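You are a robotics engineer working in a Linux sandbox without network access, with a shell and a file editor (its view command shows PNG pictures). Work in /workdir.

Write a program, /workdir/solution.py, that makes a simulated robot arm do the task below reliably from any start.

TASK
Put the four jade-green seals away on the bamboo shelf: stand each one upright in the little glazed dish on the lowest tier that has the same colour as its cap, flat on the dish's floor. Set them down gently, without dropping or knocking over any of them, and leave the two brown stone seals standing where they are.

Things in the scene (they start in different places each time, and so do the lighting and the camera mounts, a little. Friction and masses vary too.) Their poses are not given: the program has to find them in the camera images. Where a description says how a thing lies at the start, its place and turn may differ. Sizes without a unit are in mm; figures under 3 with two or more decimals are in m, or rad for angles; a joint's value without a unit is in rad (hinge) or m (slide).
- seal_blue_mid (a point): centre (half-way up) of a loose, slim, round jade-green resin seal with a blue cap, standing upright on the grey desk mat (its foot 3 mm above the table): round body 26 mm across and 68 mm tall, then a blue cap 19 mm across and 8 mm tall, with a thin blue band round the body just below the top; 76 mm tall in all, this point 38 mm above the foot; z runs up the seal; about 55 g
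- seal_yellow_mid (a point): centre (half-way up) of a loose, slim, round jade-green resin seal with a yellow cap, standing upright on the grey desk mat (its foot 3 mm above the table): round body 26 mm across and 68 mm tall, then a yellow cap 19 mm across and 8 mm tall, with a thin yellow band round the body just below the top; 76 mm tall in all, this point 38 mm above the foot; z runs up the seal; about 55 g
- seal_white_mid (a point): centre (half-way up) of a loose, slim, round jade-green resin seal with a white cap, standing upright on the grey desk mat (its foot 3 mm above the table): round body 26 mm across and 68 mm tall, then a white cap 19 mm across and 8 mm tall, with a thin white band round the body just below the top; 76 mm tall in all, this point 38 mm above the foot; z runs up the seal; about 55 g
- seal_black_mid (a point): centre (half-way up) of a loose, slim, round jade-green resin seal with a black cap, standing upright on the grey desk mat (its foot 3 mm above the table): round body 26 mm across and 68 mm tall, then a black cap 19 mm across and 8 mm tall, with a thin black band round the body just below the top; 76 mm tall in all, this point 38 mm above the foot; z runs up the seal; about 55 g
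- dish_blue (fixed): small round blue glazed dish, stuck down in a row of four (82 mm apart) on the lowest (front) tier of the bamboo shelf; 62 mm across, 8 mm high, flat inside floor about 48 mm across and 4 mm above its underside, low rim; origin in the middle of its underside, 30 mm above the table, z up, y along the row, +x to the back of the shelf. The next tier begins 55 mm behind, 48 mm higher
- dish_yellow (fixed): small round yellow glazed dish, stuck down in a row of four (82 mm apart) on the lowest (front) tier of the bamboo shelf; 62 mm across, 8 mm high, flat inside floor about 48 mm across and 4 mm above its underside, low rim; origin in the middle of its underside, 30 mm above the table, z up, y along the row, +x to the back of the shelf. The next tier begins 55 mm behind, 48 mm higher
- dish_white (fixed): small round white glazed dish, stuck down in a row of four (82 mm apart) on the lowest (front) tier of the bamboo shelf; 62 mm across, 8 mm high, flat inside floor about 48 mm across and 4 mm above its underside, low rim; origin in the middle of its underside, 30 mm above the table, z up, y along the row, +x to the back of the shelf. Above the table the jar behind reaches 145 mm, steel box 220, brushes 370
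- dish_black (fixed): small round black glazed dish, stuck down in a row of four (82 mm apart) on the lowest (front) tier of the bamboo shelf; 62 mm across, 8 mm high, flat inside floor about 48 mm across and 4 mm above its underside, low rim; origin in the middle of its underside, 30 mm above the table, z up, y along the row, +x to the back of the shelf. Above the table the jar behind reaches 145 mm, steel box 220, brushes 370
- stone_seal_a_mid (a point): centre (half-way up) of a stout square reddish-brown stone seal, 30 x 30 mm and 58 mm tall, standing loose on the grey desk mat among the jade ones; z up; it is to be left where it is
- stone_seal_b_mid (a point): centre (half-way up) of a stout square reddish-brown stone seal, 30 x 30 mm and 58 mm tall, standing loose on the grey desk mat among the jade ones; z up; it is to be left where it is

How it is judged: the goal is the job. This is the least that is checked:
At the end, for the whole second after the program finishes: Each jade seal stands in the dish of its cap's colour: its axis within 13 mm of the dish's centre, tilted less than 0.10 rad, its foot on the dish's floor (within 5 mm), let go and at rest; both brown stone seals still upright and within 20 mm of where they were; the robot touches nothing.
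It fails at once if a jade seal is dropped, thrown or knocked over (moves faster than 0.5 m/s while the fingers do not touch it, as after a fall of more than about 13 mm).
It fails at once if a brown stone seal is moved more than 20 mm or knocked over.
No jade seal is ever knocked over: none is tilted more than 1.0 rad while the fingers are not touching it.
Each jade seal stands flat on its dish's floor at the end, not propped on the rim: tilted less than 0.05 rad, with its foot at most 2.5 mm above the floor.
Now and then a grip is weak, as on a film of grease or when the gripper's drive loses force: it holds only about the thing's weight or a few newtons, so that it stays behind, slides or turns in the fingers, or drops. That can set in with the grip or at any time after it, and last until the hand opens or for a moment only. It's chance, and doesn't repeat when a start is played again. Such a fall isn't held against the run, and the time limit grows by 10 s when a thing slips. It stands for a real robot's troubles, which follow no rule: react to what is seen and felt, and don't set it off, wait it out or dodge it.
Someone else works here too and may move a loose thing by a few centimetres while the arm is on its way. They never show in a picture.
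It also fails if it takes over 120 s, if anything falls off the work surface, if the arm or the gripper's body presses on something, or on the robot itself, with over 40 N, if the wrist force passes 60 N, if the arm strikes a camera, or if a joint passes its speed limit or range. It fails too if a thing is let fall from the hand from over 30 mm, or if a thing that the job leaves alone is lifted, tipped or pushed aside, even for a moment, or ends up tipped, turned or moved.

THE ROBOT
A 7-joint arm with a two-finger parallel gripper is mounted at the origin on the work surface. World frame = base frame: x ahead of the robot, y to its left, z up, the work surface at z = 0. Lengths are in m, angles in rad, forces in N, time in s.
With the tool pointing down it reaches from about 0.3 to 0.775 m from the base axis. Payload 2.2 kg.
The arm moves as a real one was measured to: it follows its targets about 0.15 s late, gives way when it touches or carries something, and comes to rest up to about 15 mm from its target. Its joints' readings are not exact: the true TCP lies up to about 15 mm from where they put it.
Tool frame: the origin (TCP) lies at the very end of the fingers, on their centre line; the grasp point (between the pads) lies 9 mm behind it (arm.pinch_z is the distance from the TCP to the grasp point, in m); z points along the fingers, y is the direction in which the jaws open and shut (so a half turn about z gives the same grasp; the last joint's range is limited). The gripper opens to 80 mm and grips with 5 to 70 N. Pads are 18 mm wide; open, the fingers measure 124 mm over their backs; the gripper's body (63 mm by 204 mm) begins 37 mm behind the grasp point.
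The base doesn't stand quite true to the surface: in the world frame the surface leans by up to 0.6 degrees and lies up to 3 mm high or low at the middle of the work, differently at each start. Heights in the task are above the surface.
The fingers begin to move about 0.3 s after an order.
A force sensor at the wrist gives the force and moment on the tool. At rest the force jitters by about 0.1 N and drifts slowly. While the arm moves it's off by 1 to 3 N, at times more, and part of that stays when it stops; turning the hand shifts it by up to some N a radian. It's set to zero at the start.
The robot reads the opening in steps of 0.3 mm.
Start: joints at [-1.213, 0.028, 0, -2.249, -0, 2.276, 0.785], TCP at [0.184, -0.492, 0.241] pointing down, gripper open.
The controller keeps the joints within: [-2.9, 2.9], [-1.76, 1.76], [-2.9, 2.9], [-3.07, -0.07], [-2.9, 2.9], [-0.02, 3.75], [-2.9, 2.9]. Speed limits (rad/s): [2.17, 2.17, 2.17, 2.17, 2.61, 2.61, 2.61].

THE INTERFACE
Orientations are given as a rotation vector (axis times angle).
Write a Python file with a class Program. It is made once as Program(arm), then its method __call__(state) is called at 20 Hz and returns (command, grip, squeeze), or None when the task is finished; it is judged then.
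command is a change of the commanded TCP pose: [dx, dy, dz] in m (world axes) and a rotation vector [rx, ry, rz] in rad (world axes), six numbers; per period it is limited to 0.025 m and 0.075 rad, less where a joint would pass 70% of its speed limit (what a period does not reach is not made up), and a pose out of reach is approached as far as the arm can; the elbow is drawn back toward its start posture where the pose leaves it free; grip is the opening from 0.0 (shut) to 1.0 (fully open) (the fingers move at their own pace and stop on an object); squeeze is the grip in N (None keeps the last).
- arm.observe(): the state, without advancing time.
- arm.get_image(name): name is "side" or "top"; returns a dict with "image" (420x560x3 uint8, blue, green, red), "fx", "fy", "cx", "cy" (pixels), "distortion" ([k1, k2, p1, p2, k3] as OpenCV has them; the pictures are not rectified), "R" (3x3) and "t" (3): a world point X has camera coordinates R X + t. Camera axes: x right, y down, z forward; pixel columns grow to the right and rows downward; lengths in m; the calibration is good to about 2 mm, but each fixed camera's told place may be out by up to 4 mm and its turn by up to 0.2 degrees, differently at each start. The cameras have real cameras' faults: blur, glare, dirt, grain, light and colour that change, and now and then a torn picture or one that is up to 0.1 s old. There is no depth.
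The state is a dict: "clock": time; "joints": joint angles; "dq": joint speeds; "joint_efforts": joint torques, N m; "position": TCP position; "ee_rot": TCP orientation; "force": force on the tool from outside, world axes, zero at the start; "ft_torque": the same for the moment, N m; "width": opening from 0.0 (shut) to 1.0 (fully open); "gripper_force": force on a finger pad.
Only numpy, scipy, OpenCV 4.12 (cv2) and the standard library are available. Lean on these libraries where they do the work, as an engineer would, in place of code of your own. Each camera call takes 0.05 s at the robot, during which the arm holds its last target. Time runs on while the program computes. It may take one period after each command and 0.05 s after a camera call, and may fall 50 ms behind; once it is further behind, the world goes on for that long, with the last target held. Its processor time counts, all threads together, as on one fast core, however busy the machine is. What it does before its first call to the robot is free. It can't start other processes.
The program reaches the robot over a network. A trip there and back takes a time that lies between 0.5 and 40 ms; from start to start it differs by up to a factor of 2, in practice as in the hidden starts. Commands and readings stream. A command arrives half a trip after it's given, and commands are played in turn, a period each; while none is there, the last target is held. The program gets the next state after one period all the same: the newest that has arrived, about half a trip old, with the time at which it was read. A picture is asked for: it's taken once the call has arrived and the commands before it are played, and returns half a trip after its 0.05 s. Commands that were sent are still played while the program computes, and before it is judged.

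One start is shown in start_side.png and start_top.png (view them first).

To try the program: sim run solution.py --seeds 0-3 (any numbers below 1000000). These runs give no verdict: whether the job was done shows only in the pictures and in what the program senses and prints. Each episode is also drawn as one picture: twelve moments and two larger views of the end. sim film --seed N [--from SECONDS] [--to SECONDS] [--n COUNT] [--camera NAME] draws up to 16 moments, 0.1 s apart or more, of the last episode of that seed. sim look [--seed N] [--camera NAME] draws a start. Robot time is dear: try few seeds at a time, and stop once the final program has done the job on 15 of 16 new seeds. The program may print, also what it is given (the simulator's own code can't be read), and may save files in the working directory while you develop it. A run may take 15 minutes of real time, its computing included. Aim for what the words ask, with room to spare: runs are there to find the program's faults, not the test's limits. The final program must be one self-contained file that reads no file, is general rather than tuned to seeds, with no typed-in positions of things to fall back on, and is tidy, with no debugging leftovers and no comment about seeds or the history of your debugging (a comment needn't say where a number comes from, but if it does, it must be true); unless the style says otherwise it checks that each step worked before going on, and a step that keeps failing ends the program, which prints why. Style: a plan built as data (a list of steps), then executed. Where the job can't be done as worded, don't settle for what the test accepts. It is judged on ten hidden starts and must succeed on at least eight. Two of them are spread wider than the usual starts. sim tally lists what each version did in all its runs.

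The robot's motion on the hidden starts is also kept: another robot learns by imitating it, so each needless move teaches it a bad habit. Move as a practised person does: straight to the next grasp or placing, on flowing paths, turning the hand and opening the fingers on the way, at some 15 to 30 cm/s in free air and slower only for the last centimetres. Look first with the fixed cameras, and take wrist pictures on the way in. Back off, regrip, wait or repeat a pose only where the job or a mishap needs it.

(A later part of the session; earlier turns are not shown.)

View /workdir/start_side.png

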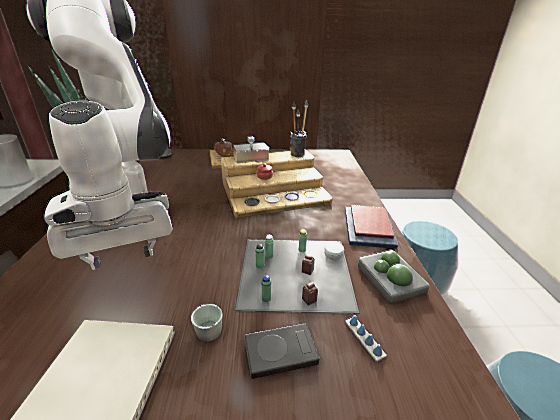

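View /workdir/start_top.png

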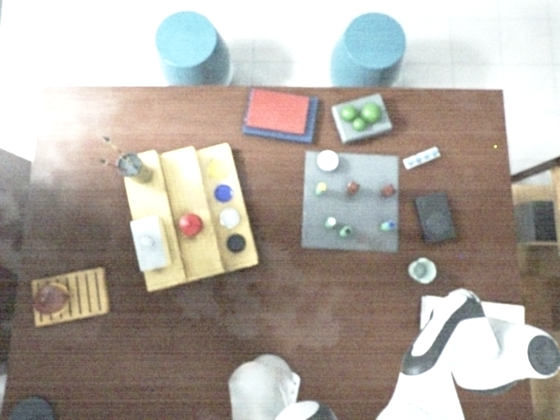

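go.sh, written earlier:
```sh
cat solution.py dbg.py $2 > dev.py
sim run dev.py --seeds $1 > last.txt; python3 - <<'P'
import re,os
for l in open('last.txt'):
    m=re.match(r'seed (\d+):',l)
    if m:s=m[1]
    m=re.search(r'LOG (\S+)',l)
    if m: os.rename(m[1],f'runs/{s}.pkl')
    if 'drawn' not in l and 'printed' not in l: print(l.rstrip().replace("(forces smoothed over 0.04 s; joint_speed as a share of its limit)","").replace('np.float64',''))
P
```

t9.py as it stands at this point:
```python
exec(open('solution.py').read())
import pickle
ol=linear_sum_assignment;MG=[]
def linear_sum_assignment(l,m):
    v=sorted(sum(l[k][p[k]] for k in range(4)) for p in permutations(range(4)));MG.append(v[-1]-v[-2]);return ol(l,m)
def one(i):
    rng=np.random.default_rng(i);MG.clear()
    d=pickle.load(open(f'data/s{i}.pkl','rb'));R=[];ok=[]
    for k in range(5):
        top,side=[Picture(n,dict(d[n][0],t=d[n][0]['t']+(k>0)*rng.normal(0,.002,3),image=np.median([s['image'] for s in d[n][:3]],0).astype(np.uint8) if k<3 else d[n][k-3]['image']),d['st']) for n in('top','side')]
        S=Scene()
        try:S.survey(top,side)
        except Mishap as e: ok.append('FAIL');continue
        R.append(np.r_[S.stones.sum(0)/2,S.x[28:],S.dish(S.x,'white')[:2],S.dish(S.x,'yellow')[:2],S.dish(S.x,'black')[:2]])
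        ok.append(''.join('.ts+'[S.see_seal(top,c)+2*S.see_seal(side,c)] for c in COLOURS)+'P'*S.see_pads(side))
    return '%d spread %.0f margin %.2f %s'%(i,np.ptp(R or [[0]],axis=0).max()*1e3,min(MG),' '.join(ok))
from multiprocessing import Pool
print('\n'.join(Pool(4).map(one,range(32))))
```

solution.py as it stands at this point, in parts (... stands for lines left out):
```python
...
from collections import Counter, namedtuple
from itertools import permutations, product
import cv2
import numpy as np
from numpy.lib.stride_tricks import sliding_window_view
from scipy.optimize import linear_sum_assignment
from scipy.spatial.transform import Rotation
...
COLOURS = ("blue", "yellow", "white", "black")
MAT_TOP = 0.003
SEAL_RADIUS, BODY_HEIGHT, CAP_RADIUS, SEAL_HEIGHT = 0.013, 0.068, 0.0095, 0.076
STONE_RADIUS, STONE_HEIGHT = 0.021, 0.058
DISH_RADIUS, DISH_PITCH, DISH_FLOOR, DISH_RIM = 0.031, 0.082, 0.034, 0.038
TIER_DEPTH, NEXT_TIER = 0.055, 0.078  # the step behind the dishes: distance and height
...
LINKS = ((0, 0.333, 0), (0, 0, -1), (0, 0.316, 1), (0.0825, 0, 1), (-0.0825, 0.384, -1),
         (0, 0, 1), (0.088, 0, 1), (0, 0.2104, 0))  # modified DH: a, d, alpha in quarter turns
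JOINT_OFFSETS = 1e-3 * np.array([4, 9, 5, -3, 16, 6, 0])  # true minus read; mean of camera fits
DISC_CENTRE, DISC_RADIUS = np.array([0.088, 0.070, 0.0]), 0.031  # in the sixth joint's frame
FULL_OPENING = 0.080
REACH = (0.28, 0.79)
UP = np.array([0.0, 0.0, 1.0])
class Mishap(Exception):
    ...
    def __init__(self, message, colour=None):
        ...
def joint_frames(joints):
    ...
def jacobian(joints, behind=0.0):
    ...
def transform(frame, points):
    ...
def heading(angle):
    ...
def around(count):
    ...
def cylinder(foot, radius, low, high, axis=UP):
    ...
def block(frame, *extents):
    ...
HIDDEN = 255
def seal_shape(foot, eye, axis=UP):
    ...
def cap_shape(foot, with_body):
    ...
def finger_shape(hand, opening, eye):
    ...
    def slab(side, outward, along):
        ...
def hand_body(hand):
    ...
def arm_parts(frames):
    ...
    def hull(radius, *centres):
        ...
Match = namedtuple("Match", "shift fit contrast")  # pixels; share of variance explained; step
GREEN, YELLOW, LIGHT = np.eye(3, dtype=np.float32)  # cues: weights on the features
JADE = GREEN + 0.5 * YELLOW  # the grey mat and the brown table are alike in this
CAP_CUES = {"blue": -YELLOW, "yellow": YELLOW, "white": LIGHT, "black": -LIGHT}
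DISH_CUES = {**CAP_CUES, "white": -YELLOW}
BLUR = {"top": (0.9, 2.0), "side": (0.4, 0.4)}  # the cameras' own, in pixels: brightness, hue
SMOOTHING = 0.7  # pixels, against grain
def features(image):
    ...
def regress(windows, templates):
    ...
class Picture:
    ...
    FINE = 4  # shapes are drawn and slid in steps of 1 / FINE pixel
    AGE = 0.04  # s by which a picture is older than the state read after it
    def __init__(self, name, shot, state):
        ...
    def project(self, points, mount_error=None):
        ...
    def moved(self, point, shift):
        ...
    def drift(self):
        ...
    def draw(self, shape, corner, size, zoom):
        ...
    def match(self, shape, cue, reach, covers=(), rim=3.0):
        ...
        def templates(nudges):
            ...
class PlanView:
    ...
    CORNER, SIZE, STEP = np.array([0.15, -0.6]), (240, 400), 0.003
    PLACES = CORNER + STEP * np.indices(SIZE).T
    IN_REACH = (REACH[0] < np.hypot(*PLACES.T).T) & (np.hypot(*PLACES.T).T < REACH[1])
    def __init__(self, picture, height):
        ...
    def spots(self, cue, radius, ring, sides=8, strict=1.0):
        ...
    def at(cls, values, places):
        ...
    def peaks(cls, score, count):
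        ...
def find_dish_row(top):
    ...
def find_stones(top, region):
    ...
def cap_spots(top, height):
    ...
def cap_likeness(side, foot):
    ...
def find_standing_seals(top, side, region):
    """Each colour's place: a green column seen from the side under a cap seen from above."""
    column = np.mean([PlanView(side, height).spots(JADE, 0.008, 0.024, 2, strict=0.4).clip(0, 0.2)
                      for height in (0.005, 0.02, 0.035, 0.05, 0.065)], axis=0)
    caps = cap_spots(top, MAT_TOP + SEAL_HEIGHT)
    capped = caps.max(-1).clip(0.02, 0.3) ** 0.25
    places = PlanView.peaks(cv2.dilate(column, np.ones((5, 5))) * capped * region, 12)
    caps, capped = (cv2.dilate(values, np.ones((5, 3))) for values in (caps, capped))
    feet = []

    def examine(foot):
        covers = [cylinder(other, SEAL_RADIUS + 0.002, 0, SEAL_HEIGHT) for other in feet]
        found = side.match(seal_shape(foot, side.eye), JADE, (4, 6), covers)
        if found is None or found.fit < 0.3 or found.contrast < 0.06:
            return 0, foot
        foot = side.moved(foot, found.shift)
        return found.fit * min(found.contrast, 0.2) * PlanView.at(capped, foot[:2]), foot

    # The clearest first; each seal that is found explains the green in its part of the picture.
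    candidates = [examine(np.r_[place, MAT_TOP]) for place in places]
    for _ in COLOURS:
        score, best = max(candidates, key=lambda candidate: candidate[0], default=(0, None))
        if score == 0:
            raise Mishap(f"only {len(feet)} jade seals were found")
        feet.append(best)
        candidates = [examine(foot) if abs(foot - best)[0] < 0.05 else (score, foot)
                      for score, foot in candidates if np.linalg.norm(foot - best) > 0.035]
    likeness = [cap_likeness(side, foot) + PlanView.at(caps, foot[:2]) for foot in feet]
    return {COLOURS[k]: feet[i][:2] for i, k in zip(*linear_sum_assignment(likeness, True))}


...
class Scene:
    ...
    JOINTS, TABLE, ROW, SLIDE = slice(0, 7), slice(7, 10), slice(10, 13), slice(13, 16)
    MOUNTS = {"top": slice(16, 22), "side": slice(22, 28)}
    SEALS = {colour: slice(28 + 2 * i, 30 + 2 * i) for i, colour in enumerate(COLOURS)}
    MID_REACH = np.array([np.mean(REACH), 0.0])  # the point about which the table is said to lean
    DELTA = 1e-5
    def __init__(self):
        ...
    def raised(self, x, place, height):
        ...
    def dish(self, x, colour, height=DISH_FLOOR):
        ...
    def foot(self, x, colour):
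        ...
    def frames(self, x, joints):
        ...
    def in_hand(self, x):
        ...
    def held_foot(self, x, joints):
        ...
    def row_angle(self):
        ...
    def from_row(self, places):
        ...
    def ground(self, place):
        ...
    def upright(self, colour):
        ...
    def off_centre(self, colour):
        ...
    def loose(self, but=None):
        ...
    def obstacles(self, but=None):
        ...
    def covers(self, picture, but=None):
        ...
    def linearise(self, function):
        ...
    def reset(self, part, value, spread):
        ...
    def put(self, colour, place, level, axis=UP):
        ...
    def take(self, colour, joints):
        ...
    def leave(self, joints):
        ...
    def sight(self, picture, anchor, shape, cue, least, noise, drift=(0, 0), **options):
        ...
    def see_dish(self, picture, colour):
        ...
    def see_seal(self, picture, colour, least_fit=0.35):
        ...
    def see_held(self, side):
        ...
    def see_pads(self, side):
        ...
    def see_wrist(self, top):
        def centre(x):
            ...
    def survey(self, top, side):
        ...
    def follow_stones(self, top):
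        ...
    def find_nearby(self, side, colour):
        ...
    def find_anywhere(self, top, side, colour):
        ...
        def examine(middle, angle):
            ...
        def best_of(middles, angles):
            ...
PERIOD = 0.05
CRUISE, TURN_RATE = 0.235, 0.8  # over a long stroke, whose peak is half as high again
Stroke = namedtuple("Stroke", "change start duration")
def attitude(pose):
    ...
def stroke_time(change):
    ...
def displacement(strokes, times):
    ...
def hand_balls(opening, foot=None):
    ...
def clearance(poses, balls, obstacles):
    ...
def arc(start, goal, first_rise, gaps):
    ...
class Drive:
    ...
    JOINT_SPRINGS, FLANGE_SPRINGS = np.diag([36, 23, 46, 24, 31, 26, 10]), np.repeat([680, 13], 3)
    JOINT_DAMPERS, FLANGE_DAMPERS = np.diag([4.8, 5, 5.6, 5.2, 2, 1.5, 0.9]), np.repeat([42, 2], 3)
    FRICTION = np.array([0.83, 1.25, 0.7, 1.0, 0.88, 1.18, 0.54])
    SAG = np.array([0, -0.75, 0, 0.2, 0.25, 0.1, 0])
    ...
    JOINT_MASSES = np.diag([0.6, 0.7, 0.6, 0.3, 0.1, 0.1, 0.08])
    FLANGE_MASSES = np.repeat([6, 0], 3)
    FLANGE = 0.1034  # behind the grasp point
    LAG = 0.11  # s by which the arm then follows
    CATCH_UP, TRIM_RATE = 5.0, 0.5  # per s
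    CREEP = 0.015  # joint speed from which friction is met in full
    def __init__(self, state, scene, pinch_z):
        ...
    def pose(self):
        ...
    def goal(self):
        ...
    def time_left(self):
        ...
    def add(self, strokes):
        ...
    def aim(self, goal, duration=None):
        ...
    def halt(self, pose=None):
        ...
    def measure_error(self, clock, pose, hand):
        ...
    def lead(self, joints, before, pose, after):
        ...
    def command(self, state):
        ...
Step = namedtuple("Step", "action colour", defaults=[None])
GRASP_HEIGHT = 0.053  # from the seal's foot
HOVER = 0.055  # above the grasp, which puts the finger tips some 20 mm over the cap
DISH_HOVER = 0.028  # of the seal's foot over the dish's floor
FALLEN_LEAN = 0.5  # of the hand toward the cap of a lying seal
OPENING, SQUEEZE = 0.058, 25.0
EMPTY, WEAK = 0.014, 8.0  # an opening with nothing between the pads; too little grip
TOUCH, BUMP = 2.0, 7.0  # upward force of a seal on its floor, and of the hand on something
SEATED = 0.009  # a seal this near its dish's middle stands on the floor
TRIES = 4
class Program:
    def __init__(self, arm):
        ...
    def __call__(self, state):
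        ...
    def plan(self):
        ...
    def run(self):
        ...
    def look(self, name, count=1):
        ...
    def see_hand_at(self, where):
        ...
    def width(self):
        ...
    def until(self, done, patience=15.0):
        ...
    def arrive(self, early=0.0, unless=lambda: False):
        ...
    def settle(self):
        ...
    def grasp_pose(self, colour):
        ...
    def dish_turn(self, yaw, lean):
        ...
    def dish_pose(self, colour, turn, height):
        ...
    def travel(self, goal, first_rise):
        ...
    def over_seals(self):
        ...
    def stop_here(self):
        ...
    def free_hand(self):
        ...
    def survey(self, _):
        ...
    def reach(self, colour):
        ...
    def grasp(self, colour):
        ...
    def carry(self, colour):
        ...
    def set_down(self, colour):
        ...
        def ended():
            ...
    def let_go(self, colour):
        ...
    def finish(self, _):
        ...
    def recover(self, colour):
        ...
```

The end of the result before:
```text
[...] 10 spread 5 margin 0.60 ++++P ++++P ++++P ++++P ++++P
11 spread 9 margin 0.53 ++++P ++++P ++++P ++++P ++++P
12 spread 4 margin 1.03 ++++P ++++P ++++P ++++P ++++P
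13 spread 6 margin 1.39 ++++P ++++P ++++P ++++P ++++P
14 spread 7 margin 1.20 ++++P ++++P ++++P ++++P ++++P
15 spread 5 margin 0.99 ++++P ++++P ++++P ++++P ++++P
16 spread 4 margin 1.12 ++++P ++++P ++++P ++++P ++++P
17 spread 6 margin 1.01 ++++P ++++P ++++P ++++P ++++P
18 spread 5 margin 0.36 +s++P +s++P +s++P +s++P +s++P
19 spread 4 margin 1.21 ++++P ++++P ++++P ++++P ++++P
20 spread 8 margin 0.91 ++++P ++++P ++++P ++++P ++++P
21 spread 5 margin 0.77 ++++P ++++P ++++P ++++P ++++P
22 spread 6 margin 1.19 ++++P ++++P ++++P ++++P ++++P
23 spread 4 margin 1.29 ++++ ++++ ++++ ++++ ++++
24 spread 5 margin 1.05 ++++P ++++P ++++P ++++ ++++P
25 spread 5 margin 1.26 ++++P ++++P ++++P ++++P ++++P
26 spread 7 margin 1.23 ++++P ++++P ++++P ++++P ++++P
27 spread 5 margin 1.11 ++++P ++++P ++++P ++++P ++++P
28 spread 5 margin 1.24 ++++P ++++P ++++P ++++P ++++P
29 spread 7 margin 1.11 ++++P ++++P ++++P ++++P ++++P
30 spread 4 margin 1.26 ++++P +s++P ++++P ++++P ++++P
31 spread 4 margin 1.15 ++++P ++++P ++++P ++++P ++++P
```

```bash
cd /workdir; python3 - <<'E'
s=open('solution.py').read()
i=s.index("    places = PlanView.peaks(cv2.dilate(column");j=s.index("    likeness = [cap_likeness(side, foot) +")
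s=s[:i]+'''    promise = cv2.dilate(column, np.ones((5, 5))) * capped * region
    places = PlanView.peaks(promise, 12)
    caps, capped = (cv2.dilate(values, np.ones((5, 3))) for values in (caps, capped))
    feet = []

    def examine(place):
        """A score for a seal near a place, its foot, and the place."""
        foot = np.r_[place, MAT_TOP]
        covers = [cylinder(other, SEAL_RADIUS + 0.002, 0, SEAL_HEIGHT) for other in feet]
        found = side.match(seal_shape(foot, side.eye), JADE, (4, 6), covers)
        if found and found.fit > 0.3 and found.contrast > 0.06:
            foot = side.moved(foot, found.shift)
            return found.fit * min(found.contrast, 0.2) * PlanView.at(capped, foot[:2]), foot, place
        columns = side.project(np.array([foot, *feet]))[:, 0]
        hidden = any(abs(u - columns[0]) < 6 and 0.045 < foot[1] - other[1] < 0.13
                     for u, other in zip(columns[1:], feet))
        return 0.4 * hidden * PlanView.at(promise, place), foot, place

    # The clearest first; each seal that is found explains the green in its part of the picture.
    candidates = [examine(place) for place in places]
    for _ in COLOURS:
        score, best, _ = max(candidates, key=lambda candidate: candidate[0], default=(0, 0, 0))
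        if score == 0:
            raise Mishap(f"only {len(feet)} jade seals were found")
        feet.append(best)
        candidates = [examine(place) if abs(foot - best)[0] < 0.05 else (score, foot, place)
                      for score, foot, place in candidates
                      if np.linalg.norm(place - best[:2]) > 0.035]
        candidates = [(score, foot, place) for score, foot, place in candidates
                      if np.linalg.norm(foot - best) > 0.035]
'''+s[j:]
open('solution.py','w').write(s)
E
sed -i 's/for k in range(5)/for k in range(10)/; s/if k<3 else d\[n\]\[k-3\]/if k<8 else d[n][k-8]/' t9.py; OMP_NUM_THREADS=1 python3 t9.py | awk '$3>11 || $5<0.6 || /FAIL/'; sh go.sh 11-14 peek.py
```

```text
3 spread 6 margin 0.49 ++++P ++++P ++++P ++++P ++++P ++++P ++++P ++++P ++++P ++++P
4 spread 34 margin 0.17 ++++P ++++P ++++P ++++P ++++P ++++P ++++P ++++P s+++P ++++P
10 spread 4 margin 0.59 ++++P ++++P ++++P ++++P ++++P ++++P ++++P ++++P ++++P ++++P
18 spread 8 margin 0.27 +s++P +s++P +s++P +s++P +s++P +s++P +s++P +s++P +s++P +s++P
seed 11: ran (36.24 s, 0.25 s of it while the program computed)
  peaks : {'wrist_N': 6.66, 'joint_speed': 0.32}
    All four seals stand in their dishes.
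    LOG runs/r0.31499.pkl off mm {'yellow': (1.4), 'blue': (1.2), 'white': (0.9), 'black': (1.6)}
seed 12: ran (33.64 s, 0.31 s of it while the program computed)
  peaks : {'wrist_N': 7.59, 'joint_speed': 0.43}
    All four seals stand in their dishes.
    LOG runs/r0.32438.pkl off mm {'yellow': (1.8), 'blue': (1.8), 'white': (2.3), 'black': (1.6)}
seed 13: ran (35.17 s, 0.32 s of it while the program computed)
  peaks : {'wrist_N': 8.2, 'joint_speed': 0.35}
    All four seals stand in their dishes.
    LOG runs/r0.35313.pkl off mm {'white': (1.1), 'black': (1.9), 'blue': (2.4), 'yellow': (2.4)}
seed 14: ran (37.46 s, 0.33 s of it while the program computed)
  peaks : {'wrist_N': 6.5, 'joint_speed': 0.31}
    All four seals stand in their dishes.
    LOG runs/r0.33755.pkl off mm {'white': (1.8), 'yellow': (2.5), 'blue': (1.4), 'black': (2.5)}
4 run
```

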